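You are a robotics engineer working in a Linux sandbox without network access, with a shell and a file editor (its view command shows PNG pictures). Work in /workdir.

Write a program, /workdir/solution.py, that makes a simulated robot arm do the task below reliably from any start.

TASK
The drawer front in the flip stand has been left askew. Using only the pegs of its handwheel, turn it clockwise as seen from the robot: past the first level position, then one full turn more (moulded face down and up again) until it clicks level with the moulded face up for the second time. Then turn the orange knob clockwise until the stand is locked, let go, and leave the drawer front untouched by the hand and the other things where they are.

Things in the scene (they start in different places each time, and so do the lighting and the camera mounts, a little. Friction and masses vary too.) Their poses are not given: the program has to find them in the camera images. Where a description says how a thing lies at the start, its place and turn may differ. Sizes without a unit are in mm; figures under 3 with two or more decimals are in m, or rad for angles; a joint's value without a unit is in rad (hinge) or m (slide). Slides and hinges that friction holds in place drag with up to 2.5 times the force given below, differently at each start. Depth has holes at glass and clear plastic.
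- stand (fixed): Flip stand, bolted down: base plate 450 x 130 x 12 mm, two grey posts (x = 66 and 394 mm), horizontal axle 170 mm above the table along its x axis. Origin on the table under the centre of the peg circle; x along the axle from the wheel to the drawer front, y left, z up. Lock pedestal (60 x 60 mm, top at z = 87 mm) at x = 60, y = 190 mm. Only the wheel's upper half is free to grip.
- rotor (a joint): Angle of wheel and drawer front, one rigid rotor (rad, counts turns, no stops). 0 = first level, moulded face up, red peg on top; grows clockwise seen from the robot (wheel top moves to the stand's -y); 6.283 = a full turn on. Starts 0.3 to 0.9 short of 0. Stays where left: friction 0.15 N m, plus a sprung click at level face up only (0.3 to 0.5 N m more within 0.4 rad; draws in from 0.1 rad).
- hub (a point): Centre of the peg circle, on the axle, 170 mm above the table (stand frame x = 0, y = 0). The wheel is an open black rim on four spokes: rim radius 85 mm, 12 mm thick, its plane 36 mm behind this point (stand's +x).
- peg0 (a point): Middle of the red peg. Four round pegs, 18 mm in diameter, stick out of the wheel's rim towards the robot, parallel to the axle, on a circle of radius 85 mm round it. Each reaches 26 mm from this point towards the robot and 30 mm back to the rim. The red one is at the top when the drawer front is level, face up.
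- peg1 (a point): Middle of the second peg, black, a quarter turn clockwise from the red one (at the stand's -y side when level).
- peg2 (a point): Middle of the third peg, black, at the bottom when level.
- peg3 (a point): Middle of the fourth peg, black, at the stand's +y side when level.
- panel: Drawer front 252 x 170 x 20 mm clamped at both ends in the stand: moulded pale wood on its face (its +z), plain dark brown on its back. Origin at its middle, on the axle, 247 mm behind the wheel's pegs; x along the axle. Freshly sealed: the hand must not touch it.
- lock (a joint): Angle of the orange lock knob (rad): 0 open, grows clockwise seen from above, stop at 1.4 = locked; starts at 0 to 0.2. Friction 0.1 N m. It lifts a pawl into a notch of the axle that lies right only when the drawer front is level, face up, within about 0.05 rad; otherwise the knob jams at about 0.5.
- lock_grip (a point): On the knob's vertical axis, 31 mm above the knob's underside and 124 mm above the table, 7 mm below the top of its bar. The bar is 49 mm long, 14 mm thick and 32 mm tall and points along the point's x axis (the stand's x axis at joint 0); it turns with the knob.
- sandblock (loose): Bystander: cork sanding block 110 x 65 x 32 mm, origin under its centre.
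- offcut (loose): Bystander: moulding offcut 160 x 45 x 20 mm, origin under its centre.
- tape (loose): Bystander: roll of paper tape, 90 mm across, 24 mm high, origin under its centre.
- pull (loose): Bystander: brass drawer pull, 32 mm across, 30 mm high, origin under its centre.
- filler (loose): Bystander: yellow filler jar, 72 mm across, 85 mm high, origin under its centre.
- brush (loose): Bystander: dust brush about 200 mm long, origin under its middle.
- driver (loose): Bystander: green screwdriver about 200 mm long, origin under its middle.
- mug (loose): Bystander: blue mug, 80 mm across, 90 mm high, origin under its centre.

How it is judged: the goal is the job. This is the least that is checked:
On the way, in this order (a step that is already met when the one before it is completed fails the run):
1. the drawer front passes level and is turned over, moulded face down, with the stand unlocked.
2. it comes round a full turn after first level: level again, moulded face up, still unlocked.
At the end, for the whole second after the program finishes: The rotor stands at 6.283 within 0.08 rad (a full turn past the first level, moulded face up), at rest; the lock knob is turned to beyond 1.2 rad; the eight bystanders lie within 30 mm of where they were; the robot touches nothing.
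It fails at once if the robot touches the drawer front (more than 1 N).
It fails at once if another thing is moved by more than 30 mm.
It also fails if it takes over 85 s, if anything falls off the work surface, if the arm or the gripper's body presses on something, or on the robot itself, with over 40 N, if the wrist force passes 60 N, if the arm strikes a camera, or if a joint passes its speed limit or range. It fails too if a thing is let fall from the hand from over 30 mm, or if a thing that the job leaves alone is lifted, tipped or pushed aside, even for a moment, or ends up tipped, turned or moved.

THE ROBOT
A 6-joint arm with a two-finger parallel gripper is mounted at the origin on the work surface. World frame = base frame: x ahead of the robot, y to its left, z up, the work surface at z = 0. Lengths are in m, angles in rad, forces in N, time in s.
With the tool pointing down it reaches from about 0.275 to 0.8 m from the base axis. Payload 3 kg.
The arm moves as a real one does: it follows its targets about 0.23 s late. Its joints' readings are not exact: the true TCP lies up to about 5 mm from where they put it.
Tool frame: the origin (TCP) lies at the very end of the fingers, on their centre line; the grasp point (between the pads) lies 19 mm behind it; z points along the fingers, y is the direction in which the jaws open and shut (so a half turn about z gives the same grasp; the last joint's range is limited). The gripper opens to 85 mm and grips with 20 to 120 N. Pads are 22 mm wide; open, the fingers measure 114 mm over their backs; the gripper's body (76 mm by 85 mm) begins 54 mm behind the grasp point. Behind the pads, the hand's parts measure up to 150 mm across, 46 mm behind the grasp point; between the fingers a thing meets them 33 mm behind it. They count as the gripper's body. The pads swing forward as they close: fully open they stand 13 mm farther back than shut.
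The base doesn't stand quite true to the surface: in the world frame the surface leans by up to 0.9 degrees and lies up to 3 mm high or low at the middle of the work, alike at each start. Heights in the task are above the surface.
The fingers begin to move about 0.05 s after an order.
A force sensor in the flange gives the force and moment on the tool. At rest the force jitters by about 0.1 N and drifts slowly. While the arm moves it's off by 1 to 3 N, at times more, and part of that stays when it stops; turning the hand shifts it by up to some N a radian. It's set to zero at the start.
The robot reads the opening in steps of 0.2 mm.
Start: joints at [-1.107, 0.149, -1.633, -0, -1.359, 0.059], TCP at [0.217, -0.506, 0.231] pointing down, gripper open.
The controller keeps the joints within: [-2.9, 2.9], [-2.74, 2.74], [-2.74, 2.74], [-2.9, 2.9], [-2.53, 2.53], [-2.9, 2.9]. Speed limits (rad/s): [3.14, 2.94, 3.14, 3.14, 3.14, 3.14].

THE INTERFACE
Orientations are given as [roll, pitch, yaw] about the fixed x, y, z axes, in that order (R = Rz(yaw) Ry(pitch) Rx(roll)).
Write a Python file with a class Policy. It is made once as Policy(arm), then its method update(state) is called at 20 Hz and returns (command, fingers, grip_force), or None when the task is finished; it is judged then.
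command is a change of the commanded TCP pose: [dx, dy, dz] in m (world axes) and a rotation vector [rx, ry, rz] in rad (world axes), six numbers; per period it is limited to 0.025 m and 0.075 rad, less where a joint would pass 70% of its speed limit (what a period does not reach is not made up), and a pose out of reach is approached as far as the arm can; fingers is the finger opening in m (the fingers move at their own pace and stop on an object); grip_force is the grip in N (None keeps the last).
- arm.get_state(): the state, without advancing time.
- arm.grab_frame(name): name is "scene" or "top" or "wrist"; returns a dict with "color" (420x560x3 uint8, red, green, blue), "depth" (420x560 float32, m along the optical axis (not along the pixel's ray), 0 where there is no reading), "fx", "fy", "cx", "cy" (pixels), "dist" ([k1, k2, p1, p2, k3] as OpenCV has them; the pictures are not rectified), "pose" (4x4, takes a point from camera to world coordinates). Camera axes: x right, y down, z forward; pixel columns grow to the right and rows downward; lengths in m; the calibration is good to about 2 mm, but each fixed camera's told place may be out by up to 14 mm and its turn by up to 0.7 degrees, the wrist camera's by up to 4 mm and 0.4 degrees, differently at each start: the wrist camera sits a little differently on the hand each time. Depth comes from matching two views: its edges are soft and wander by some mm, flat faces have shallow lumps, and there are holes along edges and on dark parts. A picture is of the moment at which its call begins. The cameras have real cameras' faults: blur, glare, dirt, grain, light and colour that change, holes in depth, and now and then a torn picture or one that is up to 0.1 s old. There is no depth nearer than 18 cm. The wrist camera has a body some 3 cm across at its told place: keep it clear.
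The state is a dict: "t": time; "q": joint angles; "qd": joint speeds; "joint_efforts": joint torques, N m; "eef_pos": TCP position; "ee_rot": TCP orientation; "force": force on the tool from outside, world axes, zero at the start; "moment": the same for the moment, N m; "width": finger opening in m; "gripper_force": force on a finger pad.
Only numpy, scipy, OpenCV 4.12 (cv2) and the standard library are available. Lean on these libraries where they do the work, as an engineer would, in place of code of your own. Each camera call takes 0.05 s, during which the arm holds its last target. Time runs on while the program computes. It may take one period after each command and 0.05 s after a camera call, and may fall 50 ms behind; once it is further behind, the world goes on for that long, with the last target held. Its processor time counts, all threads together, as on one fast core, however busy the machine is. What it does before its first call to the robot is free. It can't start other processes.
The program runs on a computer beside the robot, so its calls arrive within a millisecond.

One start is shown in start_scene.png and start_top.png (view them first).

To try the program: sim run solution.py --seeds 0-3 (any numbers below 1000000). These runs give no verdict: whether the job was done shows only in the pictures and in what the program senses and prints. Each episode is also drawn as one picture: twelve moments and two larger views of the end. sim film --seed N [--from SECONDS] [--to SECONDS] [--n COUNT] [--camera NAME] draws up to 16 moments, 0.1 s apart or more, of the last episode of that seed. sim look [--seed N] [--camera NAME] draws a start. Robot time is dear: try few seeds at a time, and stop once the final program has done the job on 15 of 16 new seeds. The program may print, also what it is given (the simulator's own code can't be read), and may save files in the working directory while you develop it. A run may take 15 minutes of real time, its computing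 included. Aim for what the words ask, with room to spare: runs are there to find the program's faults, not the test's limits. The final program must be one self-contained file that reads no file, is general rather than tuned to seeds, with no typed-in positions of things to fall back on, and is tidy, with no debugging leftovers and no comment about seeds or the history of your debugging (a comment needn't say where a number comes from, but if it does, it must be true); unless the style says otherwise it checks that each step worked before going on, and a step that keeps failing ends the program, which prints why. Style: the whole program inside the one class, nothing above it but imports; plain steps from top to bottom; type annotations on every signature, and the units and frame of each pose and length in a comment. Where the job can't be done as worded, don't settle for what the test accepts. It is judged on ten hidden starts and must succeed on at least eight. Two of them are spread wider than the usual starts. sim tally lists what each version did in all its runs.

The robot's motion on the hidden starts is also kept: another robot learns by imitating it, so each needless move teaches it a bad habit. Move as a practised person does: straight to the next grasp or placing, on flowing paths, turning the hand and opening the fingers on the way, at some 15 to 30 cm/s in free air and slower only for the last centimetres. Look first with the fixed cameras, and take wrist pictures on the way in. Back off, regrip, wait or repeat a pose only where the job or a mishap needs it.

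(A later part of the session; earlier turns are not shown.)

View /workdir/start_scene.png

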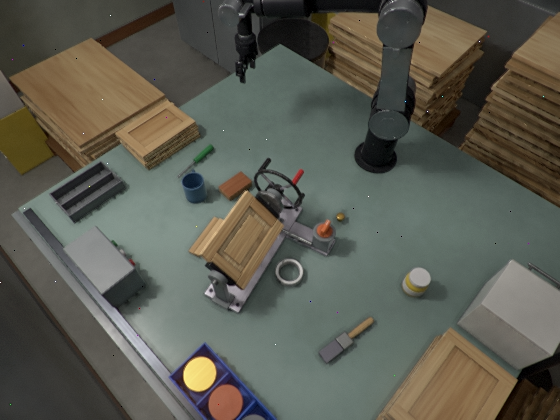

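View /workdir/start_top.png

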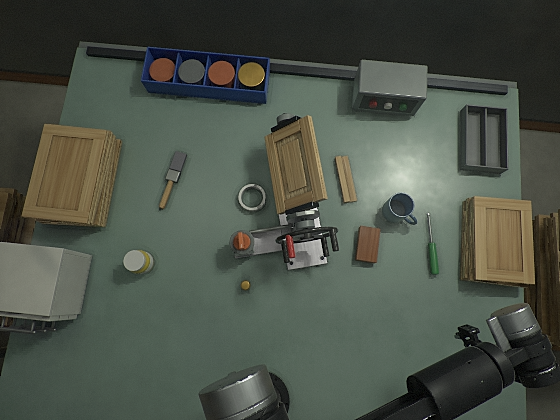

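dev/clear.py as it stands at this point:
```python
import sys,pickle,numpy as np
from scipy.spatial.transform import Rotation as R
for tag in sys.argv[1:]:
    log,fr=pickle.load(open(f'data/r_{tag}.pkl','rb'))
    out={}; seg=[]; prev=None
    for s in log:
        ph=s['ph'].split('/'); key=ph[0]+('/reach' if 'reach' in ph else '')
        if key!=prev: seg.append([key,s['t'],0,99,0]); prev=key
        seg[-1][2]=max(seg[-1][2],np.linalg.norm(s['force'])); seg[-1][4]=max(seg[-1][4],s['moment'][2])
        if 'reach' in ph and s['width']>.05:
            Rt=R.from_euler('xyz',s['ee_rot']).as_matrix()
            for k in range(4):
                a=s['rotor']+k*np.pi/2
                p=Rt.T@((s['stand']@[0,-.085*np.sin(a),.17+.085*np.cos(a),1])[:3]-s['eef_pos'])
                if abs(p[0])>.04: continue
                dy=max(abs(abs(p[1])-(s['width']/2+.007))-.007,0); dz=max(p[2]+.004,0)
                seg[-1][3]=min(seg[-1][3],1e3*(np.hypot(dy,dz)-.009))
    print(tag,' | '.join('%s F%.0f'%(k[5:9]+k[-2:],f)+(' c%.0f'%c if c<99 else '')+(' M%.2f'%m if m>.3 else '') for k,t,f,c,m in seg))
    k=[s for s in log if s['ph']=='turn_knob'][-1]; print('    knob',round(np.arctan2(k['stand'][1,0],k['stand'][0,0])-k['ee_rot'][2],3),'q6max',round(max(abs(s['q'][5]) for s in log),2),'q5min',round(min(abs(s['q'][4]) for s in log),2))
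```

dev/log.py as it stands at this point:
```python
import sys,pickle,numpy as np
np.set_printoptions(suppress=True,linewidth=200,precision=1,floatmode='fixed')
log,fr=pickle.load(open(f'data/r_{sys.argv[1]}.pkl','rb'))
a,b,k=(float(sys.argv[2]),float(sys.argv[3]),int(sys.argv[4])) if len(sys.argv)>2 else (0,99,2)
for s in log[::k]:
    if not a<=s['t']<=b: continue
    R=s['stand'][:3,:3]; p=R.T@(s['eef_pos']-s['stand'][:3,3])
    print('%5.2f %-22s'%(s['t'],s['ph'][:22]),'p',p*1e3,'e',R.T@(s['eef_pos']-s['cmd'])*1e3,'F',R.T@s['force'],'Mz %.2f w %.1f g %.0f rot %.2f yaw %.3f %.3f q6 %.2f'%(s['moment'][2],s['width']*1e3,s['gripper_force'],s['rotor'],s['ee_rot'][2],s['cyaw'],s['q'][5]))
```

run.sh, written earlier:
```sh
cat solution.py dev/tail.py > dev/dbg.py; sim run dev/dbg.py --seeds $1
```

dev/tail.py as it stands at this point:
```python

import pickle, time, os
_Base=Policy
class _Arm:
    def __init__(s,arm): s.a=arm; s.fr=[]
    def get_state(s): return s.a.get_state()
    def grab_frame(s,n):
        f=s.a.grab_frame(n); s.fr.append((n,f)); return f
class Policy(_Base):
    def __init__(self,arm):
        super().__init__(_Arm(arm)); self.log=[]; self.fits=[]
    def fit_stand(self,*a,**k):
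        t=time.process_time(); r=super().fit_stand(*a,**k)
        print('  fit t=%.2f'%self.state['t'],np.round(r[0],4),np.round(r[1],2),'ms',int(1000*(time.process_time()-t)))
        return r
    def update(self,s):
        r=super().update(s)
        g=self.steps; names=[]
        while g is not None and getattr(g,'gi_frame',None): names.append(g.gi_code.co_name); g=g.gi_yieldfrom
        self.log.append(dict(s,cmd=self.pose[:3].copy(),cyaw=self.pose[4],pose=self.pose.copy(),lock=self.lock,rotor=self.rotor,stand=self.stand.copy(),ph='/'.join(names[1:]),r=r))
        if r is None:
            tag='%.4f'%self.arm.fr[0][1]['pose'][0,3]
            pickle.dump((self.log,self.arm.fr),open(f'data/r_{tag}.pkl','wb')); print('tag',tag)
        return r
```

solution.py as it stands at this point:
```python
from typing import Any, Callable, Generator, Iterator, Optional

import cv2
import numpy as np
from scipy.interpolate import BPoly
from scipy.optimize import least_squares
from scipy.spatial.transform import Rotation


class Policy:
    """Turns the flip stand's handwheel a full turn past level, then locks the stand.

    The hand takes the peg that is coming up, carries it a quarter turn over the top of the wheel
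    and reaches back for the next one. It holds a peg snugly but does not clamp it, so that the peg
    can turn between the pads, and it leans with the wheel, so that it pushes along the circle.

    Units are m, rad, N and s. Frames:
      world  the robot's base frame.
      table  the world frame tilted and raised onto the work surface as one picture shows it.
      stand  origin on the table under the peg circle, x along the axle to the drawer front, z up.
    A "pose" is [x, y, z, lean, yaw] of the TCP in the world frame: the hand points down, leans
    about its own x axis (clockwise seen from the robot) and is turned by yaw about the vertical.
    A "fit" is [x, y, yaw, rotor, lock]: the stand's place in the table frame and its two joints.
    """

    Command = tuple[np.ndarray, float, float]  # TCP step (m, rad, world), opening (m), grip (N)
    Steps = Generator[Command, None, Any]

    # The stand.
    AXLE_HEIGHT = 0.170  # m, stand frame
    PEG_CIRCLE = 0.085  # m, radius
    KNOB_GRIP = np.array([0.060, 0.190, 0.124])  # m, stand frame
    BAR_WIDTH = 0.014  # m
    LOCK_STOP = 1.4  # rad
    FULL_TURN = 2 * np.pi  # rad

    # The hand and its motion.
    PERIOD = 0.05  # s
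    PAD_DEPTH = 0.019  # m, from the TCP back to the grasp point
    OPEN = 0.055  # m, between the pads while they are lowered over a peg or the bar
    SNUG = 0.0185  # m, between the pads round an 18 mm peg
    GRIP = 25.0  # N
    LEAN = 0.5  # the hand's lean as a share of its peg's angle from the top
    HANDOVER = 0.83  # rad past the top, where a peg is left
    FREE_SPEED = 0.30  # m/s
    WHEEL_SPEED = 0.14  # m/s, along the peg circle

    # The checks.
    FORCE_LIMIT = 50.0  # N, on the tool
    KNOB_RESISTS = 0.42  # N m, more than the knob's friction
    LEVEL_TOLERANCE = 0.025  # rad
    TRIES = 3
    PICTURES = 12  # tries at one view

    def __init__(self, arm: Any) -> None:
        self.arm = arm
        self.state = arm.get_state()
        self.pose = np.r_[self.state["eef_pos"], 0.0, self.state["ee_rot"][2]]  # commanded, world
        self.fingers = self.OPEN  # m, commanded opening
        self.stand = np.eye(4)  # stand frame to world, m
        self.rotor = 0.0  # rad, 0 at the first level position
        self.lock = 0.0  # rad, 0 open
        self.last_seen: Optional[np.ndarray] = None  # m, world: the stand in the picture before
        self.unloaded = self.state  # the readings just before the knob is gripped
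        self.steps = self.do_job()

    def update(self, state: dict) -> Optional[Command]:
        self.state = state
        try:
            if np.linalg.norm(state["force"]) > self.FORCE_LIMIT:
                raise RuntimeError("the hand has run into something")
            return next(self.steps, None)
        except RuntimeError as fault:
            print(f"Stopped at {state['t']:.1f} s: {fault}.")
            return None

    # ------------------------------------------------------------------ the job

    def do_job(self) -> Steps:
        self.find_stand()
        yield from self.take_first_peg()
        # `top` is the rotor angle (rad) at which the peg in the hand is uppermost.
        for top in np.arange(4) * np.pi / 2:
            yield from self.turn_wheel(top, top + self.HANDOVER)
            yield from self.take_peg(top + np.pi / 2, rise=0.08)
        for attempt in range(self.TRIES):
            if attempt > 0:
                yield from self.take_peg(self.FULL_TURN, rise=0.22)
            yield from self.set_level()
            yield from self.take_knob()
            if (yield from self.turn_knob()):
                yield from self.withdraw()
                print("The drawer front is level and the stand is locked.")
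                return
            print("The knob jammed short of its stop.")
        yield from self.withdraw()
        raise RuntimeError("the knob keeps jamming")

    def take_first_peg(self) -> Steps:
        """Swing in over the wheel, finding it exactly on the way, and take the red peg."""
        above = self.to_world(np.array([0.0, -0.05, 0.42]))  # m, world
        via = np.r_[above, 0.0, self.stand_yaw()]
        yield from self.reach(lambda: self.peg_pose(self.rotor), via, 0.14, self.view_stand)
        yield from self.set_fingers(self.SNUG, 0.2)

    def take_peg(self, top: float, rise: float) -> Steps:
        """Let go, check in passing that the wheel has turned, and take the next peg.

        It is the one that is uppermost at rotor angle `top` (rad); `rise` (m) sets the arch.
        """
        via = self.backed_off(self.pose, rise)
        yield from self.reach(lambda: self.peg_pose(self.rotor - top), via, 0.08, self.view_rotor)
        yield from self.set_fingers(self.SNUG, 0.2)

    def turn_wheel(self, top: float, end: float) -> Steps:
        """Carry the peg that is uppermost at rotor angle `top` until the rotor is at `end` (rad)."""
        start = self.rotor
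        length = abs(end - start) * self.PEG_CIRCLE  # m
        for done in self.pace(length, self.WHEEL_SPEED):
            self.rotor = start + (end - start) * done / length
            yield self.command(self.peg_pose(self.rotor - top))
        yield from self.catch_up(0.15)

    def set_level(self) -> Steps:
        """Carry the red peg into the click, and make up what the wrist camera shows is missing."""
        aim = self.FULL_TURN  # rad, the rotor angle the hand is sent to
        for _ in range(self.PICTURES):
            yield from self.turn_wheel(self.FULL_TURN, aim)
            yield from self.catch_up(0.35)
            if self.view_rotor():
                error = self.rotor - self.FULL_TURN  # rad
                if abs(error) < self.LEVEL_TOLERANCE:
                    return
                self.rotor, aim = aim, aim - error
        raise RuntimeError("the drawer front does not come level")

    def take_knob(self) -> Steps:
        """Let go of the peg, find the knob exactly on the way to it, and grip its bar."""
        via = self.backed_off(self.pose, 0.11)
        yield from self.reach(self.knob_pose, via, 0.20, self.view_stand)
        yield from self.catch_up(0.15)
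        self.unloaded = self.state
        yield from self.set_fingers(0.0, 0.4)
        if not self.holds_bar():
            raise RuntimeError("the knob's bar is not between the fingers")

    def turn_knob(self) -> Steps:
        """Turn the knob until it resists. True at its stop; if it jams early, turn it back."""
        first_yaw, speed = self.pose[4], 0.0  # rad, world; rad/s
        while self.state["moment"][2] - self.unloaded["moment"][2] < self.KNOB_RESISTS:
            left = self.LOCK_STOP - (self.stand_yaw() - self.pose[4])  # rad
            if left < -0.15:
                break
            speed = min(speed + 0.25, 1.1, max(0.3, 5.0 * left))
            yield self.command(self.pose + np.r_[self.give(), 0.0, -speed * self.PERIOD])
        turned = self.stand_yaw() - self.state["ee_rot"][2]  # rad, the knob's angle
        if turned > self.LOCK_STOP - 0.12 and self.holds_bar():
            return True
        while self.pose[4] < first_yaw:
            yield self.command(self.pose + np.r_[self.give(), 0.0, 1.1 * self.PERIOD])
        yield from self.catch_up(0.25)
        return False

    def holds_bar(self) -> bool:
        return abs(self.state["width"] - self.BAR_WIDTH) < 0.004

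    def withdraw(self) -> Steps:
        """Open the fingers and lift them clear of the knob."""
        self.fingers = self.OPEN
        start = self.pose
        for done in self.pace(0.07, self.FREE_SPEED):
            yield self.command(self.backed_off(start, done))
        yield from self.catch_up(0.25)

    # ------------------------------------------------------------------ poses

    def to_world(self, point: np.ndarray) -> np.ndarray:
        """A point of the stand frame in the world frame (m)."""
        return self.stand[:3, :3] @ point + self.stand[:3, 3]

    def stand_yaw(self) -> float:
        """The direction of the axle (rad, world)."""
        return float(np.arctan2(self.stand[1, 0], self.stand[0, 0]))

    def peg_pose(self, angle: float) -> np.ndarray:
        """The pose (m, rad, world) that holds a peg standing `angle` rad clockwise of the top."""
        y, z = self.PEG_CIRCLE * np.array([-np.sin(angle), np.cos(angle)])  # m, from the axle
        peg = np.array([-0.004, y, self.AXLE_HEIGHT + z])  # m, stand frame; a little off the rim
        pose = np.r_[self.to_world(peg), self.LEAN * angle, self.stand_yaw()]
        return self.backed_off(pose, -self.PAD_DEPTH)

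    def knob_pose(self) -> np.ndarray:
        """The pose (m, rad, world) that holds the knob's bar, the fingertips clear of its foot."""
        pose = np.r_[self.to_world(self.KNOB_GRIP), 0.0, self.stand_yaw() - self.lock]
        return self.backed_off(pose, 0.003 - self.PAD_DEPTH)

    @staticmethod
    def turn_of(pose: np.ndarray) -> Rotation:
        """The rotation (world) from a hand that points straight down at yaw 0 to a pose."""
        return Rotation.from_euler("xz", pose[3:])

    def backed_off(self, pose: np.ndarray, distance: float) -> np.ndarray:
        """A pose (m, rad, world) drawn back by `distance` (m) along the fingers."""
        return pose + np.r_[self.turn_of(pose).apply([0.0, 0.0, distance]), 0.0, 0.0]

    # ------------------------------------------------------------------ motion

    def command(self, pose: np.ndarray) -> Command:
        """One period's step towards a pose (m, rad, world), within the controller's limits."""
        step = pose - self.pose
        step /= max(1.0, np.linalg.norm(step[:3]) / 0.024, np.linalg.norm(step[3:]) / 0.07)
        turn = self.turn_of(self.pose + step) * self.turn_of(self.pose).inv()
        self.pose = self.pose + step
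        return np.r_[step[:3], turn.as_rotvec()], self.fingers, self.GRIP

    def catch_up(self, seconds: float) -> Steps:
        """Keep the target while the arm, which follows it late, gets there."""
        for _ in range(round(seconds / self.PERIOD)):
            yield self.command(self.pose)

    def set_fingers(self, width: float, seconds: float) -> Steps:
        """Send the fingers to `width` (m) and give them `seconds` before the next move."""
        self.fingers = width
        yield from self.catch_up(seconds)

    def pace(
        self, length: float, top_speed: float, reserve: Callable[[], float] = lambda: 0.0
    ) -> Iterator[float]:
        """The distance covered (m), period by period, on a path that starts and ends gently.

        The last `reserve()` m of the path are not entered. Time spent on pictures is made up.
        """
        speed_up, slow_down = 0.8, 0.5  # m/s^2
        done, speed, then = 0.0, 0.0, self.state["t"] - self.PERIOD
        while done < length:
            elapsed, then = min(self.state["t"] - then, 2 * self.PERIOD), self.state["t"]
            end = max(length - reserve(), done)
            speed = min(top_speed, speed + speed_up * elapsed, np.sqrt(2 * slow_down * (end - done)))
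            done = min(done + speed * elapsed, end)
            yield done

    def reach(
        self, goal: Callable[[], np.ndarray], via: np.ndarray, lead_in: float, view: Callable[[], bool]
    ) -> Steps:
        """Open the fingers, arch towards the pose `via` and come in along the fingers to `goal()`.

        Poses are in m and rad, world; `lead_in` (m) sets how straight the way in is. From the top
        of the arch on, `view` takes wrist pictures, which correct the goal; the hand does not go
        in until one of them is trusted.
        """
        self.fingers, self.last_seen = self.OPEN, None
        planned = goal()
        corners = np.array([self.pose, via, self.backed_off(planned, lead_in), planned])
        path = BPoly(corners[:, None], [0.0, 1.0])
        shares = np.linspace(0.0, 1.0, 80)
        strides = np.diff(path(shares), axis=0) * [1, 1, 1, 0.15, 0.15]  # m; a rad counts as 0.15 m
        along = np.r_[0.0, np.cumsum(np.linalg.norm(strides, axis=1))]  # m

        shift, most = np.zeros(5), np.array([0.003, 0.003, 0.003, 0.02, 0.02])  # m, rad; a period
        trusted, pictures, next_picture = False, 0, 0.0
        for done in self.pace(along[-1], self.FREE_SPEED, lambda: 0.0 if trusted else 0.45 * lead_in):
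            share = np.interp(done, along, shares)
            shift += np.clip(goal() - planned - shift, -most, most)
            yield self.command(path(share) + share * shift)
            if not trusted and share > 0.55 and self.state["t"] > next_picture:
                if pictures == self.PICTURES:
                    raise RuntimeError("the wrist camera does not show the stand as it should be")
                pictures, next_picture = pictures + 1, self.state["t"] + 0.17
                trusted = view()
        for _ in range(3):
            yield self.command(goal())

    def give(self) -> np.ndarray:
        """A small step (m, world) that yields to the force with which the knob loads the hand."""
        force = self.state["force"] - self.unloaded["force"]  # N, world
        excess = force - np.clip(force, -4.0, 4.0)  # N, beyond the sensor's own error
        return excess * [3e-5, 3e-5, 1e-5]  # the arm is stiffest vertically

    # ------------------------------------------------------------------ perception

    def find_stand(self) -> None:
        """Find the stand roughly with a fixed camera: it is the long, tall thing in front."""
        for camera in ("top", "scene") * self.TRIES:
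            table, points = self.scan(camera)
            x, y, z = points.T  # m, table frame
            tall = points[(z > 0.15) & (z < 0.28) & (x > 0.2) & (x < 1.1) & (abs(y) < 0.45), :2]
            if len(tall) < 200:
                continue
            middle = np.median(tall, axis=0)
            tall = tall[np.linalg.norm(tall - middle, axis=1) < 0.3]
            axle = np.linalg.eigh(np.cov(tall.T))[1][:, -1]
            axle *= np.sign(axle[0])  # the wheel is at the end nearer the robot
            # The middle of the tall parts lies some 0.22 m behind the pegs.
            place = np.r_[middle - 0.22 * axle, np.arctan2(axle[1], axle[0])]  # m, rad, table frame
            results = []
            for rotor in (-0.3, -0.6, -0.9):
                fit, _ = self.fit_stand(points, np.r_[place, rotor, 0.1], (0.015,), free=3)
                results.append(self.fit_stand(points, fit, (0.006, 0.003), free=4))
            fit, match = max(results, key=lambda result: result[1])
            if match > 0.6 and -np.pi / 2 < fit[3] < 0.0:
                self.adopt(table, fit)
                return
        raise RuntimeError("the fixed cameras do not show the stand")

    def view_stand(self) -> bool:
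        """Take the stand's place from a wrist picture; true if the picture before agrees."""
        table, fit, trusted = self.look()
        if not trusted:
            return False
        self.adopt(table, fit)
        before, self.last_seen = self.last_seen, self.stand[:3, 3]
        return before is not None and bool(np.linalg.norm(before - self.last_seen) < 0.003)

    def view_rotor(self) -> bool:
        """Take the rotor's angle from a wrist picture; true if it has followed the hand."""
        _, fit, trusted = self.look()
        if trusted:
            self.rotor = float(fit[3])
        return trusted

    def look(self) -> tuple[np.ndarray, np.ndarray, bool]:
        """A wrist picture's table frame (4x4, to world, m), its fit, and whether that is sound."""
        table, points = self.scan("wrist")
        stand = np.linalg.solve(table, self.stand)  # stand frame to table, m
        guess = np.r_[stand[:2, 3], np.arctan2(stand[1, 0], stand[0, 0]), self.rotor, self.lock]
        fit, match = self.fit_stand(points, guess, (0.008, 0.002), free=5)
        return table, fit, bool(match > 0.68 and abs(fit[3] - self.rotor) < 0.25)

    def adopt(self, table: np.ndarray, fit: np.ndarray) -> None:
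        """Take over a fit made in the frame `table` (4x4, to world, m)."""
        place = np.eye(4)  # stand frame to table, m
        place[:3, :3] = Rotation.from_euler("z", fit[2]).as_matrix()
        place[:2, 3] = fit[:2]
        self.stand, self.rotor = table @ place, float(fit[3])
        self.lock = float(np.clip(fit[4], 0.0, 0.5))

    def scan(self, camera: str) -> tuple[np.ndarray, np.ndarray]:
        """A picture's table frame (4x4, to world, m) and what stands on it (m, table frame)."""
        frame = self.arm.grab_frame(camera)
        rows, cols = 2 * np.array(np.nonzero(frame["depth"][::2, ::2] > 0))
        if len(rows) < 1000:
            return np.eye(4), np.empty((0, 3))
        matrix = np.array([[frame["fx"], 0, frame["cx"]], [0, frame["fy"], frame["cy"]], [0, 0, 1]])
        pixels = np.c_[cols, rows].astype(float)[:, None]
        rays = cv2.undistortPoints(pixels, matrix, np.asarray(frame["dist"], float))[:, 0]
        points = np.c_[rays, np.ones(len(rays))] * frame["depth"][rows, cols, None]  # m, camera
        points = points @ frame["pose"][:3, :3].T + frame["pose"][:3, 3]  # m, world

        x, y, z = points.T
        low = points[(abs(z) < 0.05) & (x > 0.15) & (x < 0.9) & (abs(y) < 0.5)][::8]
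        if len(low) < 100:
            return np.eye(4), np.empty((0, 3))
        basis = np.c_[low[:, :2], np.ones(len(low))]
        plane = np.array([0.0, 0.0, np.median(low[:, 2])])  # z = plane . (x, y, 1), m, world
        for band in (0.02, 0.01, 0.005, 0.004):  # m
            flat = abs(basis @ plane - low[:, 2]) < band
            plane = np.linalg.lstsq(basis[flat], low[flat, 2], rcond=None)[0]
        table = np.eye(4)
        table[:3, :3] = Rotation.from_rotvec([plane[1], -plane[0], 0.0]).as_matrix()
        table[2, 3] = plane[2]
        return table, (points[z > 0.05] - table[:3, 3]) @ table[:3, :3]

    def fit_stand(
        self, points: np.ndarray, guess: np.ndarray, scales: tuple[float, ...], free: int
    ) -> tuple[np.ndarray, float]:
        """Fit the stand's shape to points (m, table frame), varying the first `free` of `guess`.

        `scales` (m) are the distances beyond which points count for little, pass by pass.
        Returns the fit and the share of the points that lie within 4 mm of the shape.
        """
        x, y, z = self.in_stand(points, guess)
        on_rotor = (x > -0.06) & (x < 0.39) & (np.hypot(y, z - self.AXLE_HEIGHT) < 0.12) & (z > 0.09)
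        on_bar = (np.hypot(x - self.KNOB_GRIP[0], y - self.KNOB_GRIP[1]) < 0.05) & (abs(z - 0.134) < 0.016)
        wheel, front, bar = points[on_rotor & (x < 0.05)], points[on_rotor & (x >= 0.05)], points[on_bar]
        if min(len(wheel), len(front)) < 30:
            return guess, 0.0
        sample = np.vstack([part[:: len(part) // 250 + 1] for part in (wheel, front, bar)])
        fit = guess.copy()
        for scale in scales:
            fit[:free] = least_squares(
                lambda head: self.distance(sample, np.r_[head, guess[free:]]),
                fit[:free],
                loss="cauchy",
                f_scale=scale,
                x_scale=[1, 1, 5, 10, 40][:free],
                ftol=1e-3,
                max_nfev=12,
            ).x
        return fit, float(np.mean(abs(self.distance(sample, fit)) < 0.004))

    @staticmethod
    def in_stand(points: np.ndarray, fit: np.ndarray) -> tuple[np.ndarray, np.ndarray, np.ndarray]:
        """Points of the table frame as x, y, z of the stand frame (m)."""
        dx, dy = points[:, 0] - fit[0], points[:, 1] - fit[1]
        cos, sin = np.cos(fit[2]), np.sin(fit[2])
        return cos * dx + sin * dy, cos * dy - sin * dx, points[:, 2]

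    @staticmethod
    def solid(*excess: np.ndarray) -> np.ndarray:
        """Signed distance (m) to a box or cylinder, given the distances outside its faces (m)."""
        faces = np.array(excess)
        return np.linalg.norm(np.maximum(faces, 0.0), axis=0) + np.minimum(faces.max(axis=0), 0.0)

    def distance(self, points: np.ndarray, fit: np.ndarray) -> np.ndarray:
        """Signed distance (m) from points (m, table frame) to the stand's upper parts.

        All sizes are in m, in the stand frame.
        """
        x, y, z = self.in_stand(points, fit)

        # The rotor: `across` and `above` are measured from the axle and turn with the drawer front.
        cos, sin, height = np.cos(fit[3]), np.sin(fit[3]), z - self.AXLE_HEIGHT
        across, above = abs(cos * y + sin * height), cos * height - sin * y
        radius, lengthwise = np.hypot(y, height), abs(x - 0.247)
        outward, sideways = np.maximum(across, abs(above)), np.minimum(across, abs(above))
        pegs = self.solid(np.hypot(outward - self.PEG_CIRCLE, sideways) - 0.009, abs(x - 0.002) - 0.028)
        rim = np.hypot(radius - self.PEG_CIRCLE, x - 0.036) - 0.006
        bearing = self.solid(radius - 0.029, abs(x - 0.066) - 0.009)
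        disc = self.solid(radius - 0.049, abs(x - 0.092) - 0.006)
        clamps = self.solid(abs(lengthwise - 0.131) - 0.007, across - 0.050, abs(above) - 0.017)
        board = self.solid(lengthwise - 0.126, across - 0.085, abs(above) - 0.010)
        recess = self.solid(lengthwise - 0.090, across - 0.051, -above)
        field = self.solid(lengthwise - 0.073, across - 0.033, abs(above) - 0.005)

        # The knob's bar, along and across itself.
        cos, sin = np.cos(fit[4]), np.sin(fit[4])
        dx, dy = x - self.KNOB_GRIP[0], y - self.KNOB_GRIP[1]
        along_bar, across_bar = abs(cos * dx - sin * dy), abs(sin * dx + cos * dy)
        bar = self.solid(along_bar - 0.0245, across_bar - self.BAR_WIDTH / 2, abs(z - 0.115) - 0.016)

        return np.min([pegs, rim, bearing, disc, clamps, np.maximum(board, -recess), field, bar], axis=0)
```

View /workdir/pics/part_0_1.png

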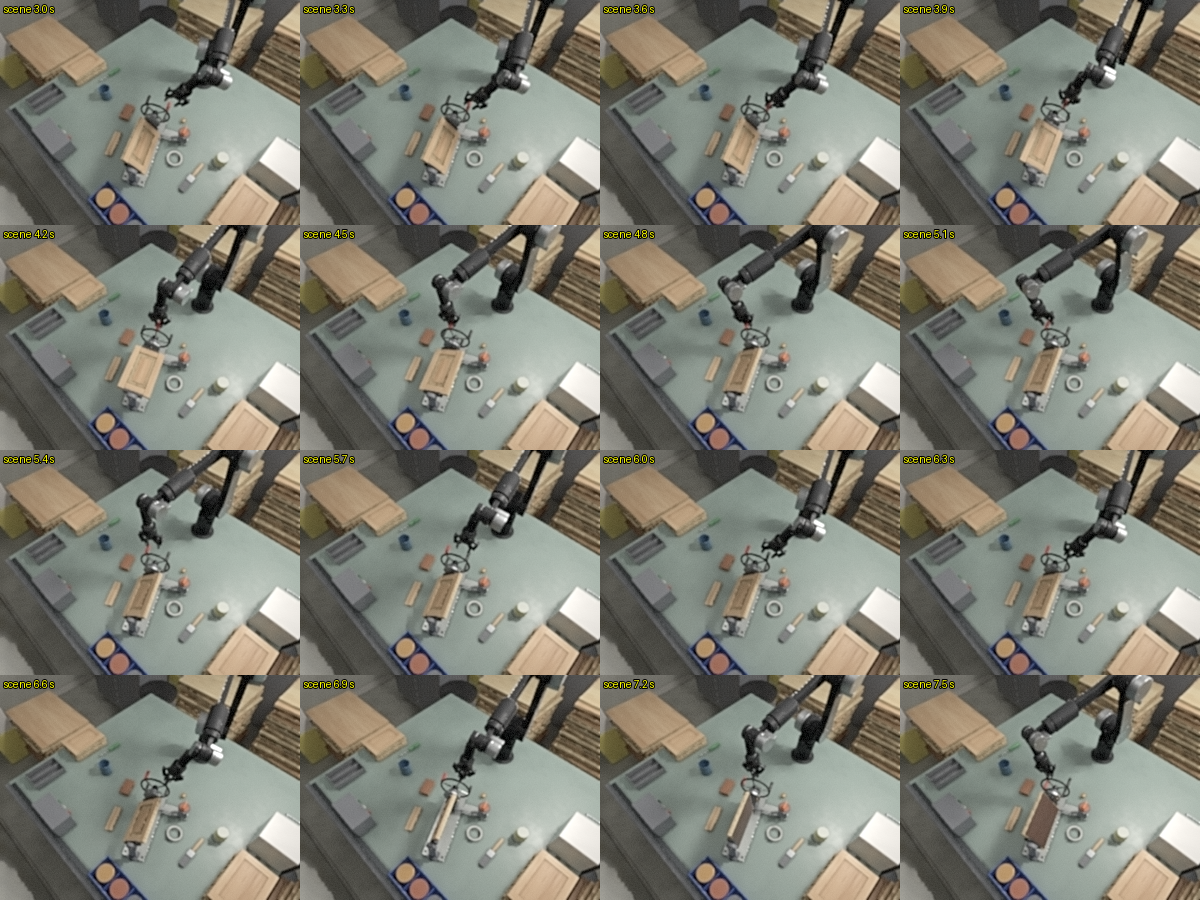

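```bash
cd /workdir; sed -i 's/take_peg(top + np.pi \/ 2, rise=0.08)/take_peg(top + np.pi \/ 2, rise=0.11)/; s/via, 0.08, self.view_rotor/via, 0.075, self.view_rotor/' solution.py
python3 - <<'E'
s=open('dev/clear.py').read()
s=s.replace("    out={};","""    last=None
    for s in log[::-1]:
        if 'reach' in s['ph']:
            last=last or s; s['rotor']=last['rotor']; s['stand']=last['stand']
        else: last=None
    out={};""")
open('dev/clear.py','w').write(s)
s=open('dev/tail.py').read()
s=s.replace("        print('  fit t=","        if k['free']==5: print('  fit t=")
open('dev/tail.py','w').write(s)
E
python3 dev/clear.py 0.2994 0.3180 | cut -c1-150; sh dev/run.sh 3-6 | tee /tmp/o; python3 dev/clear.py $(grep tag /tmp/o | awk '{print $2}')
```

```text
0.2994 firsch F9 c16 | firseg F8 | wheeel F22 | peg/ch F10 c0 | pegeg F8 | wheeel F22 | peg/ch F10 c-0 | pegeg F8 | wheeel F22 | peg/ch F12 c-0 | pege
    knob 1.4 q6max 1.51 q5min 1.11
0.3180 firsch F2 c16 | firseg F2 | wheeel F15 | peg/ch F5 c3 | pegeg F1 | wheeel F9 | peg/ch F4 c2 | pegeg F1 | wheeel F10 | peg/ch F4 c3 | pegeg F1 |
    knob 1.404 q6max 2.3 q5min 1.16
seed 3: ran (21.8 s)
  peaks (forces smoothed over 0.04 s; joint_speed as a share of its limit): {'wrist_N': 22.91, 'joint_speed': 0.43}
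  printed:
      fit t=1.95 [ 0.4535 -0.0363 -0.2417 -0.721   0.1464] 0.97 ms 19
      fit t=2.15 [ 0.4537 -0.036  -0.2412 -0.7217  0.1572] 0.95 ms 15
      fit t=5.00 [ 0.4549 -0.0384 -0.2478  0.7597  0.1516] 0.83 ms 11
      fit t=7.85 [ 0.4548 -0.0385 -0.2388  2.3217  0.1789] 0.8 ms 16
      fit t=10.70 [ 0.4545 -0.0383 -0.2534  3.8898  0.1344] 0.82 ms 20
      fit t=13.55 [ 0.4548 -0.0384 -0.2438  5.4605  0.1558] 0.81 ms 15
      fit t=15.60 [ 0.4543 -0.0372 -0.2448  6.2736  0.1413] 0.76 ms 11
      fit t=16.30 [ 0.455  -0.0376 -0.2405  6.2794  0.1178] 0.89 ms 15
      fit t=16.50 [ 0.4553 -0.0374 -0.2445  6.2811  0.1685] 0.89 ms 8
    The drawer front is level and the stand is locked.
    tag 0.3301
seed 4: ran (21.8 s)
  peaks (forces smoothed over 0.04 s; joint_speed as a share of its limit): {'wrist_N': 14.01, 'joint_speed': 0.38}
  printed:
      fit t=2.10 [ 0.5333 -0.0212 -0.5042 -0.6056  0.1338] 0.97 ms 11
      fit t=2.30 [ 0.5337 -0.0209 -0.5062 -0.6037  0.1415] 0.95 ms 15
      fit t=5.00 [ 0.536  -0.0221 -0.5074  0.7864  0.1474] 0.85 ms 11
      fit t=7.85 [ 0.536  -0.0221 -0.5038  2.3442  0.1412] 0.84 ms 15
      fit t=10.70 [ 0.5357 -0.0221 -0.5119  3.9126  0.1105] 0.84 ms 11
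      fit t=13.55 [ 0.536  -0.022  -0.5085  5.4816  0.1045] 0.84 ms 11
      fit t=15.60 [ 0.535  -0.0221 -0.5052  6.2817  0.1379] 0.78 ms 7
      fit t=16.30 [ 0.5356 -0.0224 -0.5054  6.2849  0.1431] 0.89 ms 9
      fit t=16.50 [ 0.5358 -0.0229 -0.5061  6.284   0.1131] 0.9 ms 15
    The drawer front is level and the stand is locked.
    tag 0.3021
seed 5: ran (21.6 s)
  peaks (forces smoothed over 0.04 s; joint_speed as a share of its limit): {'wrist_N': 30.47, 'joint_speed': 0.45}
  printed:
      fit t=1.90 [ 0.4593 -0.0626  0.0703 -0.4169  0.0883] 0.96 ms 23
      fit t=2.10 [ 0.4598 -0.0624  0.0741 -0.4173  0.0589] 0.98 ms 7
      fit t=4.70 [ 0.4603 -0.0622  0.0681  0.7867  0.0351] 0.85 ms 11
      fit t=7.55 [ 0.4604 -0.0623  0.074   2.3662  0.051 ] 0.83 ms 15
      fit t=10.40 [ 0.4601 -0.0626  0.0651  3.9365  0.0414] 0.82 ms 11
      fit t=13.25 [ 0.4603 -0.0623  0.0699  5.5076  0.0476] 0.83 ms 11
      fit t=15.30 [ 0.4601 -0.062   0.071   6.2889  0.0765] 0.78 ms 11
      fit t=16.00 [ 0.4606 -0.0617  0.0687  6.2882  0.0201] 0.89 ms 11
      fit t=16.20 [ 0.4609 -0.0616  0.0692  6.2906  0.044 ] 0.89 ms 11
    The drawer front is level and the stand is locked.
    tag 0.3134
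seed 6: ran (22.26 s, 0.06 s of it while the program computed)
  peaks (forces smoothed over 0.04 s; joint_speed as a share of its limit): {'wrist_N': 19.79, 'joint_speed': 0.43}
  printed:
      fit t=2.41 [ 0.4416  0.1025 -0.0544 -0.7296  0.1387] 0.97 ms 15
      fit t=2.61 [ 0.4418  0.1028 -0.0544 -0.7278  0.1409] 0.96 ms 16
      fit t=5.46 [ 0.4438  0.0998 -0.0527  0.7484  0.1387] 0.82 ms 19
      fit t=8.31 [ 0.4442  0.0997 -0.0496  2.3118  0.1436] 0.82 ms 16
      fit t=11.16 [ 0.4436  0.0997 -0.0586  3.8821  0.1162] 0.82 ms 15
      fit t=14.01 [ 0.4439  0.0997 -0.0539  5.452   0.1258] 0.84 ms 11
      fit t=16.06 [ 0.4433  0.1011 -0.0538  6.2809  0.1266] 0.78 ms 7
      fit t=16.76 [ 0.4435  0.1012 -0.0507  6.2845  0.1288] 0.89 ms 7
      fit t=16.96 [ 0.444   0.1012 -0.0545  6.2848  0.1595] 0.89 ms 11
    The drawer front is level and the stand is locked.
    tag 0.3371
seed 3 drawn, picture: /workdir/pics/film_17_3.png
seed 4 drawn, picture: /workdir/pics/film_17_4.png
seed 5 drawn, picture: /workdir/pics/film_17_5.png
seed 6 drawn, picture: /workdir/pics/film_17_6.png
4 run
0.3301 firsch F3 c14 | firseg F2 | wheeel F16 | peg/ch F5 c0 | pegeg F2 | wheeel F9 | peg/ch F4 c-0 | pegeg F2 | wheeel F9 | peg/ch F5 c-0 | pegeg F2 | wheeel F9 | peg/ch F4 c-0 | pegeg F2 | evelel F9 | knobch F3 c17 | knobob F5 | knobob F23 | rawaw F23 M0.84 |  F1
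    knob 1.406 q6max 2.02 q5min 1.14
0.3021 firsch F3 c15 | firseg F3 | wheeel F16 | peg/ch F8 c2 | pegeg F3 | wheeel F17 | peg/ch F6 c2 | pegeg F3 | wheeel F17 | peg/ch F6 c2 | pegeg F3 | wheeel F16 | peg/ch F5 c2 | pegeg F3 | evelel F17 | knobch F5 c17 | knobob F4 | knobob F9 | rawaw F10 M0.84 |  F3
    knob 1.392 q6max 2.2 q5min 1.23
0.3134 firsch F4 c17 | firseg F2 | wheeel F22 | peg/ch F7 c4 | pegeg F2 | wheeel F23 | peg/ch F8 c5 | pegeg F1 | wheeel F20 | peg/ch F8 c5 | pegeg F2 | wheeel F13 | peg/ch F6 c5 | pegeg F2 | evelel F17 | knobch F9 c16 | knobob F26 | knobob F32 | rawaw F7 M0.97 |  F1
    knob 1.394 q6max 1.73 q5min 1.1
0.3371 firsch F5 c14 | firseg F5 | wheeel F15 | peg/ch F7 c-1 | pegeg F5 | wheeel F12 | peg/ch F7 c-1 | pegeg F5 | wheeel F11 | peg/ch F8 c-1 | pegeg F5 | wheeel F14 | peg/ch F7 c-1 | pegeg F5 | evelel F13 | knobch F6 c16 | knobob F17 | knobob F22 | rawaw F17 M0.89 |  F1
    knob 1.405 q6max 2.11 q5min 1.15
```

```bash
cd /workdir; cat > dev/c2.py <<'E'
import sys,pickle,numpy as np
from scipy.spatial.transform import Rotation as R
log,fr=pickle.load(open(f'data/r_{sys.argv[1]}.pkl','rb'))
seg=[s for s in log if float(sys.argv[2])<s['t']<float(sys.argv[3])]
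rot=[s for s in seg if 'reach' in s['ph']][-1]['rotor']
for s in seg:
    Rt=R.from_euler('xyz',s['ee_rot']).as_matrix(); o=[]
    for k in range(4):
        a=rot+k*np.pi/2
        if np.cos(a)>0: o.append((1e3*Rt.T@((s['stand']@[0,-.085*np.sin(a),.17+.085*np.cos(a),1])[:3]-s['eef_pos'])).round())
    print('%.2f'%s['t'],s['ph'][:20],o,round(s['width']*1e3),s['force'].round(0))
E
python3 dev/c2.py 0.3371 7.5 9.3; python3 dev/log.py 0.3134 17.3 19.6 2
```

```text
7.51 turn_wheel/catch_up [array([  7., -99.,  21.]), array([  6.,  15., -17.])] 18 [-5.  4. -1.]
7.56 turn_wheel/catch_up [array([   7., -103.,   24.]), array([  5.,  10., -18.])] 18 [-6.  3. -1.]
7.61 turn_wheel/catch_up [array([   6., -106.,   26.]), array([  5.,   5., -19.])] 18 [-7.  3.  1.]
7.66 take_peg/reach [array([   5., -109.,   27.]), array([  5.,   2., -20.])] 18 [-6.  3.  2.]
7.71 take_peg/reach [array([   5., -111.,   28.]), array([  4.,  -1., -21.])] 18 [-6.  4.  1.]
7.76 take_peg/reach [array([   4., -112.,   29.]), array([  4.,  -3., -21.])] 24 [-4. -1.  1.]
7.81 take_peg/reach [array([   4., -113.,   30.]), array([  3.,  -4., -20.])] 32 [-4. -0.  2.]
7.86 take_peg/reach [array([   4., -114.,   32.]), array([  3.,  -5., -20.])] 39 [-4.  1.  1.]
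7.91 take_peg/reach [array([   5., -114.,   33.]), array([  5.,  -6., -19.])] 47 [-4. -1.  1.]
7.96 take_peg/reach [array([   7., -115.,   34.]), array([  7.,  -7., -18.])] 54 [-5. -1.  1.]
8.01 take_peg/reach [array([   8., -114.,   38.]), array([  7.,  -5., -14.])] 55 [-4.  0. -0.]
8.06 take_peg/reach [array([   6., -113.,   44.]), array([ 6., -4., -8.])] 55 [-4. -1. -0.]
8.11 take_peg/reach [array([   5., -112.,   49.]), array([ 6., -2.,  0.])] 55 [-4. -2.  1.]
8.16 take_peg/reach [array([   4., -110.,   53.]), array([5., 1., 8.])] 55 [-4. -1.  2.]
8.21 take_peg/reach [array([   4., -106.,   55.]), array([ 5.,  7., 14.])] 55 [-4. -2.  1.]
8.26 take_peg/reach [array([   4., -102.,   55.]), array([ 6., 13., 20.])] 55 [-4. -1.  0.]
8.31 take_peg/reach [array([  5., -96.,  53.]), array([ 6., 20., 24.])] 55 [-4. -2. -0.]
8.41 take_peg/reach [array([  6., -83.,  49.]), array([ 7., 36., 33.])] 55 [-4.  1.  1.]
8.46 take_peg/reach [array([  6., -76.,  46.]), array([ 6., 43., 36.])] 55 [-5. -1.  1.]
8.51 take_peg/reach [array([  5., -70.,  43.]), array([ 7., 50., 38.])] 55 [-5. -1.  1.]
8.56 take_peg/reach [array([  5., -63.,  38.]), array([ 7., 57., 39.])] 55 [-4. -1.  2.]
8.61 take_peg/reach [array([  5., -56.,  32.]), array([ 7., 64., 40.])] 55 [-5. -1.  0.]
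8.66 take_peg/reach [array([  5., -48.,  24.]), array([ 6., 71., 40.])] 55 [-5. -1.  1.]
8.71 take_peg/reach [array([  4., -39.,  17.]), array([ 6., 79., 39.])] 55 [-4. -1.  2.]
8.76 take_peg/reach [array([  4., -30.,   9.]), array([ 6., 87., 37.])] 55 [-4. -1.  0.]
8.81 take_peg/reach [array([  4., -22.,   2.]), array([ 5., 94., 35.])] 55 [-4. -0. -1.]
8.86 take_peg/reach [array([  5., -16.,  -4.]), array([ 5., 99., 32.])] 55 [-5. -1. -2.]
8.91 take_peg/reach [array([  5., -12.,  -8.]), array([  5., 102.,  30.])] 55 [-5. -1. -2.]
8.96 take_peg/reach [array([  4.,  -9., -11.]), array([  5., 104.,  29.])] 55 [-5. -1. -1.]
9.01 take_peg/set_fingers [array([  4.,  -7., -13.]), array([  5., 106.,  29.])] 55 [-4. -1. -0.]
9.06 take_peg/set_fingers [array([  4.,  -6., -14.]), array([  5., 106.,  28.])] 55 [-4. -2. -1.]
9.11 take_peg/set_fingers [array([  4.,  -5., -14.]), array([  4., 107.,  28.])] 49 [-4. -1. -2.]
9.16 take_peg/set_fingers [array([  3.,  -4., -15.]), array([  4., 108.,  28.])] 42 [-5. -2. -1.]
9.21 turn_wheel [array([  3.,  -3., -15.]), array([  3., 109.,  28.])] 34 [-5. -2. -1.]
9.26 turn_wheel [array([  3.,  -2., -16.]), array([  3., 110.,  28.])] 27 [-4. 10.  2.]
17.30 take_knob/set_fingers/ p [ 61.0 189.0 111.0] e [ 1.0 -1.0  3.0] F [-1.4 -2.3  0.3] Mz 0.10 w 49.2 g 0 rot 6.29 yaw 0.025 0.025 q6 0.29
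17.40 take_knob/set_fingers/ p [ 60.6 189.7 110.0] e [ 0.6 -0.3  2.0] F [-2.0 -2.5  0.2] Mz 0.09 w 34.3 g 0 rot 6.29 yaw 0.025 0.025 q6 0.29
17.50 take_knob/set_fingers/ p [ 60.4 189.9 109.4] e [ 0.4 -0.1  1.4] F [-1.5 -2.5 -0.1] Mz 0.10 w 19.3 g 0 rot 6.29 yaw 0.025 0.025 q6 0.29
17.60 turn_knob              p [ 60.5 192.0 109.4] e [0.5 2.0 1.2] F [-2.6 -1.6 25.5] Mz 0.06 w 13.6 g 29 rot 6.29 yaw 0.024 0.013 q6 0.29
17.70 turn_knob              p [ 60.5 192.0 109.4] e [0.5 2.0 0.8] F [-2.5 -2.6 24.7] Mz 0.10 w 13.6 g 29 rot 6.29 yaw 0.024 -0.050 q6 0.29
17.80 turn_knob              p [ 60.5 192.0 109.4] e [0.5 2.0 0.4] F [-2.5 -3.8 25.2] Mz 0.23 w 13.6 g 29 rot 6.29 yaw 0.011 -0.155 q6 0.30
17.90 turn_knob              p [ 60.5 191.9 109.4] e [ 0.5  2.0 -0.1] F [-2.5 -8.3 25.6] Mz 0.23 w 13.6 g 29 rot 6.29 yaw -0.030 -0.265 q6 0.35
18.00 turn_knob              p [ 60.5 191.8 109.4] e [ 0.5  2.3 -0.5] F [ -3.4 -15.1  26.6] Mz 0.28 w 13.6 g 29 rot 6.29 yaw -0.102 -0.375 q6 0.42
18.10 turn_knob              p [ 60.5 191.5 109.4] e [ 0.6  2.5 -1.0] F [ -7.1 -15.8  27.2] Mz 0.27 w 13.6 g 29 rot 6.29 yaw -0.192 -0.485 q6 0.51
18.20 turn_knob              p [ 60.3 191.1 109.4] e [ 0.5  2.9 -1.4] F [ -6.1 -18.4  25.6] Mz 0.28 w 13.6 g 29 rot 6.29 yaw -0.293 -0.595 q6 0.61
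18.30 turn_knob              p [ 60.1 190.8 109.4] e [ 0.3  3.3 -1.8] F [ -5.0 -19.8  22.3] Mz 0.26 w 13.6 g 29 rot 6.29 yaw -0.398 -0.705 q6 0.71
18.40 turn_knob              p [ 59.9 190.5 109.5] e [ 0.2  4.0 -2.1] F [ -4.4 -22.4  21.7] Mz 0.27 w 13.6 g 29 rot 6.29 yaw -0.505 -0.815 q6 0.82
18.50 turn_knob              p [ 59.6 190.2 109.5] e [-0.0  4.8 -2.4] F [ -3.6 -24.9  20.1] Mz 0.28 w 13.6 g 29 rot 6.29 yaw -0.612 -0.925 q6 0.93
18.60 turn_knob              p [ 59.4 189.9 109.4] e [-0.2  5.3 -2.7] F [ -5.1 -17.8  18.8] Mz 0.22 w 13.6 g 29 rot 6.29 yaw -0.721 -1.035 q6 1.04
18.70 turn_knob              p [ 59.1 189.5 109.4] e [-0.4  5.4 -3.0] F [ -7.0 -11.8  19.4] Mz 0.17 w 13.6 g 29 rot 6.29 yaw -0.830 -1.145 q6 1.15
18.80 turn_knob              p [ 58.8 189.2 109.4] e [-0.5  5.3 -3.4] F [-9.9 -8.4 20.0] Mz 0.16 w 13.6 g 29 rot 6.29 yaw -0.939 -1.226 q6 1.25
18.90 turn_knob              p [ 58.4 189.0 109.4] e [-0.6  5.1 -3.7] F [-11.3  -5.6  20.8] Mz 0.14 w 13.6 g 29 rot 6.29 yaw -1.045 -1.272 q6 1.36
19.00 turn_knob              p [ 58.1 188.8 109.5] e [-0.6  4.9 -3.9] F [-9.0 -3.4 14.8] Mz 0.13 w 13.6 g 28 rot 6.29 yaw -1.135 -1.302 q6 1.45
19.10 turn_knob              p [ 57.8 188.8 109.5] e [-0.9  4.8 -4.0] F [-5.5 -2.9  9.3] Mz 0.10 w 13.6 g 27 rot 6.29 yaw -1.202 -1.332 q6 1.52
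19.20 turn_knob              p [ 57.6 188.7 109.5] e [-1.1  4.8 -4.0] F [-4.1 -2.0  7.3] Mz 0.11 w 13.6 g 27 rot 6.29 yaw -1.251 -1.362 q6 1.57
19.30 turn_knob              p [ 57.4 188.7 109.5] e [-1.2  4.7 -4.0] F [-2.9 -2.4  5.5] Mz 0.07 w 13.6 g 27 rot 6.29 yaw -1.291 -1.392 q6 1.61
19.40 turn_knob              p [ 57.3 188.7 109.5] e [-1.3  4.7 -4.1] F [-4.2 -2.3  6.0] Mz 0.09 w 13.6 g 27 rot 6.29 yaw -1.325 -1.422 q6 1.64
19.50 withdraw               p [ 57.3 188.7 109.6] e [ -1.4   4.7 -10.0] F [-3.3 -2.2  4.4] Mz 0.97 w 13.6 g 35 rot 6.29 yaw -1.354 -1.422 q6 1.67
19.60 withdraw               p [ 57.6 188.4 110.1] e [ -1.1   4.5 -23.6] F [ 1.4 -0.0 -0.5] Mz -0.04 w 26.9 g 0 rot 6.29 yaw -1.384 -1.422 q6 1.70
```

```bash
cd /workdir; cat > dev/c3.py <<'E'
import sys,pickle,numpy as np
for tag in sys.argv[1:]:
    log,fr=pickle.load(open(f'data/r_{tag}.pkl','rb'))
    P=lambda s,S:np.linalg.solve(S,np.r_[s['eef_pos'],1])[:3]*1e3
    i=[i for i,s in enumerate(log) if s['ph'].startswith('take_knob')][0]; s=log[i]
    k=[s for s in log if s['ph']=='turn_knob']
    print(tag,'level bias',(P(s,s['stand'])[1]+85*np.sin(s['rotor'])).round(1),(P(s,k[0]['stand'])[1]+85*np.sin(s['rotor'])).round(1),'F',s['gripper_force'].__round__(1),'knob',(P(k[0],k[0]['stand'])-[60,190,108]).round(1),(P(k[-1],k[0]['stand'])-[60,190,108]).round(1),'Fmax',max(np.linalg.norm(s['force']) for s in k).round())
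E
python3 dev/c3.py 0.3266 0.2994 0.3180 0.3301 0.3021 0.3134 0.3371
```

```text
0.3266 level bias 1.1 1.8 F 2.8 knob [0.7 0.6 1.9] [2.3 2.5 1.7] Fmax 33.0
0.2994 level bias -2.9 -1.1 F 4.5 knob [ 0.3 -1.3  1.5] [ 1.6 -0.   1.6] Fmax 14.0
0.3180 level bias 1.3 1.5 F 1.8 knob [0.6 1.6 1.5] [2.6 4.2 1.6] Fmax 22.0
0.3301 level bias -0.3 0.8 F 0.0 knob [0.5 0.1 1.3] [ 0.1 -0.2  1.2] Fmax 23.0
0.3021 level bias 0.7 1.5 F 1.5 knob [0.2 0.5 1.3] [0.5 0.7 1.3] Fmax 9.0
0.3134 level bias 2.3 1.9 F 3.8 knob [0.5 2.  1.4] [-2.7 -1.3  1.5] Fmax 32.0
0.3371 level bias 0.4 2.0 F 0.9 knob [0.7 1.2 1.4] [0.6 1.4 1.4] Fmax 22.0
```

```bash
cd /workdir; python3 - <<'E'
s=open('solution.py').read()
for a,b in [("rise=0.11)","rise=0.065)"),("via, 0.075, self.view_rotor","via, 0.115, self.view_rotor"),("0.45 * lead_in","0.4 * lead_in"),("share > 0.55","share > 0.5"),("GRIP = 25.0","GRIP = 20.0"),("KNOB_RESISTS = 0.42","KNOB_RESISTS = 0.5"),
("        return self.backed_off(pose, -self.PAD_DEPTH)","        return self.backed_off(pose, -self.PAD_DEPTH - 0.002)")]:
    assert a in s,a; s=s.replace(a,b)
open('solution.py','w').write(s)
E
cat solution.py dev/tail.py > dev/jam.py; cat >> dev/jam.py <<'E'
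_B2=Policy
class Policy(_B2):
    n=0
    def set_level(self):
        self.n+=1
        if self.n==1:
            yield from self.turn_wheel(self.FULL_TURN,self.FULL_TURN-0.3); yield from self.catch_up(.3); self.view_rotor()
        else: yield from super().set_level()
E
sim run dev/jam.py --seeds 7 | tee /tmp/o;  python3 dev/clear.py $(grep tag /tmp/o | awk '{print $2}'); sh dev/run.sh 6 | tee /tmp/o2; python3 dev/clear.py 0.3371; python3 dev/c2.py 0.3371 7.7 9.4
```

```text
seed 7: ran (28.75 s)
  peaks (forces smoothed over 0.04 s; joint_speed as a share of its limit): {'wrist_N': 21.19, 'joint_speed': 0.38}
  printed:
      fit t=2.25 [ 0.4845  0.1013 -0.4352 -0.6783  0.0341] 0.93 ms 11
      fit t=2.45 [ 0.4847  0.1016 -0.437  -0.6794 -0.014 ] 0.92 ms 11
      fit t=5.30 [ 0.487   0.099  -0.4345  0.7525  0.0142] 0.83 ms 15
      fit t=8.15 [ 0.4871  0.0988 -0.4298  2.3021  0.0259] 0.81 ms 15
      fit t=11.00 [ 4.8710e-01  9.9000e-02 -4.4270e-01  3.8666e+00  2.0000e-04] 0.83 ms 11
      fit t=13.85 [ 4.869e-01  9.940e-02 -4.375e-01  5.437e+00  1.400e-03] 0.82 ms 15
      fit t=15.75 [ 0.4859  0.1006 -0.4384  5.9254 -0.0143] 0.82 ms 11
      fit t=16.35 [ 4.8630e-01  1.0020e-01 -4.3410e-01  5.9284e+00 -4.9000e-03] 0.91 ms 7
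      fit t=16.55 [ 0.4869  0.0995 -0.4353  5.9268 -0.0092] 0.89 ms 11
    The knob jammed short of its stop.
      fit t=20.55 [ 0.4879  0.0989 -0.4356  5.8587 -0.0769] 0.84 ms 11
      fit t=22.45 [ 0.4863  0.0999 -0.4334  6.2816  0.0228] 0.77 ms 19
      fit t=23.10 [ 4.8680e-01  9.9800e-02 -4.3360e-01  6.2843e+00 -5.5000e-03] 0.9 ms 11
      fit t=23.30 [ 4.8710e-01  9.9400e-02 -4.3500e-01  6.2841e+00  5.0000e-03] 0.89 ms 7
    The drawer front is level and the stand is locked.
    tag 0.2940
seed 7 drawn, picture: /workdir/pics/film_18_7.png
1 run
0.2940 firsch F3 c14 | firseg F2 | wheeel F16 | peg/ch F5 c6 | pegeg F2 | wheeel F19 | peg/ch F6 c6 | pegeg F3 | wheeel F20 | peg/ch F5 c6 | pegeg F3 | wheeel F20 | peg/ch F5 c6 | pegeg F3 | evelel F21 | knobch F10 c16 | knobob F15 | knobob F22 M1.52 | peg/ch F21 c12 | pegeg F3 | evelel F16 | knobch F5 c17 | knobob F17 | knobob F21 | rawaw F15 M0.89 |  F2
    knob 1.405 q6max 2.35 q5min 1.2
seed 6: ran (22.2 s)
  peaks (forces smoothed over 0.04 s; joint_speed as a share of its limit): {'wrist_N': 18.37, 'joint_speed': 0.42}
  printed:
      fit t=2.25 [ 0.4413  0.1024 -0.0554 -0.7282  0.1372] 0.99 ms 24
      fit t=2.45 [ 0.4415  0.1026 -0.0534 -0.7299  0.1503] 0.97 ms 11
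      fit t=5.35 [ 0.4439  0.0995 -0.0518  0.7492  0.1346] 0.81 ms 19
      fit t=8.20 [ 0.4438  0.0997 -0.0498  2.3135  0.1476] 0.81 ms 11
      fit t=11.05 [ 0.444   0.0998 -0.058   3.8821  0.1393] 0.81 ms 19
      fit t=13.90 [ 0.4437  0.0998 -0.0564  5.4528  0.1498] 0.8 ms 11
      fit t=16.00 [ 0.4433  0.101  -0.0537  6.2852  0.1327] 0.77 ms 12
      fit t=16.65 [ 0.4437  0.101  -0.0527  6.2837  0.1489] 0.9 ms 11
      fit t=16.85 [ 0.4439  0.1012 -0.0524  6.2855  0.1359] 0.9 ms 11
    The drawer front is level and the stand is locked.
    tag 0.3371
seed 6 drawn, picture: /workdir/pics/film_19_6.png
1 run
0.3371 firsch F5 c13 | firseg F5 | wheeel F15 | peg/ch F7 c4 | pegeg F5 | wheeel F8 | peg/ch F7 c4 | pegeg F5 | wheeel F8 | peg/ch F7 c4 | pegeg F5 | wheeel F8 | peg/ch F7 c4 | pegeg F5 | evelel F10 | knobch F6 c16 | knobob F17 | knobob F20 | rawaw F11 M0.81 |  F1
    knob 1.398 q6max 2.1 q5min 1.15
7.75 take_peg/reach [array([   4., -113.,   28.]), array([  3.,  -4., -23.])] 32 [-4. -0.  1.]
7.80 take_peg/reach [array([   4., -114.,   29.]), array([  4.,  -5., -22.])] 39 [-4. -0.  2.]
7.85 take_peg/reach [array([   5., -114.,   30.]), array([  5.,  -5., -22.])] 47 [-4. -0.  2.]
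7.90 take_peg/reach [array([   7., -114.,   31.]), array([  7.,  -5., -21.])] 54 [-5. -1.  1.]
7.95 take_peg/reach [array([   6., -113.,   33.]), array([  7.,  -4., -18.])] 55 [-5. -1.  0.]
8.00 take_peg/reach [array([   5., -111.,   36.]), array([  6.,  -1., -13.])] 55 [-4. -2.  0.]
8.05 take_peg/reach [array([   5., -108.,   39.]), array([ 6.,  3., -7.])] 55 [-4. -2.  1.]
8.10 take_peg/reach [array([   5., -103.,   40.]), array([ 6.,  9., -2.])] 55 [-5. -3.  1.]
8.15 take_peg/reach [array([  5., -97.,  41.]), array([ 6., 17.,  4.])] 55 [-5. -1.  2.]
8.20 take_peg/reach [array([  5., -91.,  41.]), array([ 7., 25.,  9.])] 55 [-5. -1.  1.]
8.30 take_peg/reach [array([  6., -76.,  42.]), array([ 7., 43., 22.])] 55 [-5. -1. -0.]
8.35 take_peg/reach [array([  6., -69.,  42.]), array([ 7., 51., 28.])] 55 [-4. -1.  2.]
8.40 take_peg/reach [array([  6., -62.,  41.]), array([ 7., 58., 33.])] 55 [-4. -1.  1.]
8.45 take_peg/reach [array([  6., -56.,  39.]), array([ 7., 64., 37.])] 55 [-5. -1.  1.]
8.50 take_peg/reach [array([  6., -50.,  35.]), array([ 7., 70., 40.])] 55 [-5. -1.  1.]
8.55 take_peg/reach [array([  6., -43.,  30.]), array([ 7., 77., 42.])] 55 [-5. -1.  2.]
8.60 take_peg/reach [array([  5., -36.,  23.]), array([ 7., 83., 43.])] 55 [-5.  0.  1.]
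8.65 take_peg/reach [array([  5., -28.,  15.]), array([ 6., 90., 41.])] 55 [-4.  0.  1.]
8.70 take_peg/reach [array([  5., -21.,   7.]), array([ 6., 95., 38.])] 55 [-4. -0.  1.]
8.75 take_peg/reach [array([  5., -15.,   0.]), array([  6., 100.,  35.])] 55 [-5. -0. -1.]
8.80 take_peg/reach [array([  5., -11.,  -5.]), array([  5., 103.,  33.])] 55 [-5. -1. -2.]
8.85 take_peg/reach [array([ 4., -8., -8.]), array([  5., 105.,  32.])] 55 [-5. -1. -0.]
8.90 take_peg/reach [array([  4.,  -7., -11.]), array([  5., 106.,  30.])] 55 [-4. -2. -1.]
8.95 take_peg/set_fingers [array([  4.,  -5., -14.]), array([  4., 107.,  28.])] 55 [-5.  0. -1.]
9.00 take_peg/set_fingers [array([  4.,  -4., -16.]), array([  4., 108.,  27.])] 55 [-4. -1. -1.]
9.05 take_peg/set_fingers [array([  4.,  -3., -17.]), array([  4., 109.,  26.])] 49 [-4. -2. -1.]
9.10 take_peg/set_fingers [array([  4.,  -3., -18.]), array([  4., 109.,  25.])] 42 [-4. -2. -1.]
9.15 turn_wheel [array([  4.,  -2., -19.]), array([  4., 110.,  25.])] 34 [-5. -2. -1.]
9.20 turn_wheel [array([  4.,  -2., -19.]), array([  4., 110.,  25.])] 27 [-5.  2.  2.]
9.25 turn_wheel [array([  3.,  -1., -19.]), array([  3., 111.,  24.])] 20 [-4. -0. -1.]
9.30 turn_wheel [array([  3.,  -1., -19.]), array([  4., 111.,  24.])] 19 [-4.  2.  1.]
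9.35 turn_wheel [array([  4.,  -1., -20.]), array([  3., 111.,  23.])] 18 [-3.  5.  1.]
```

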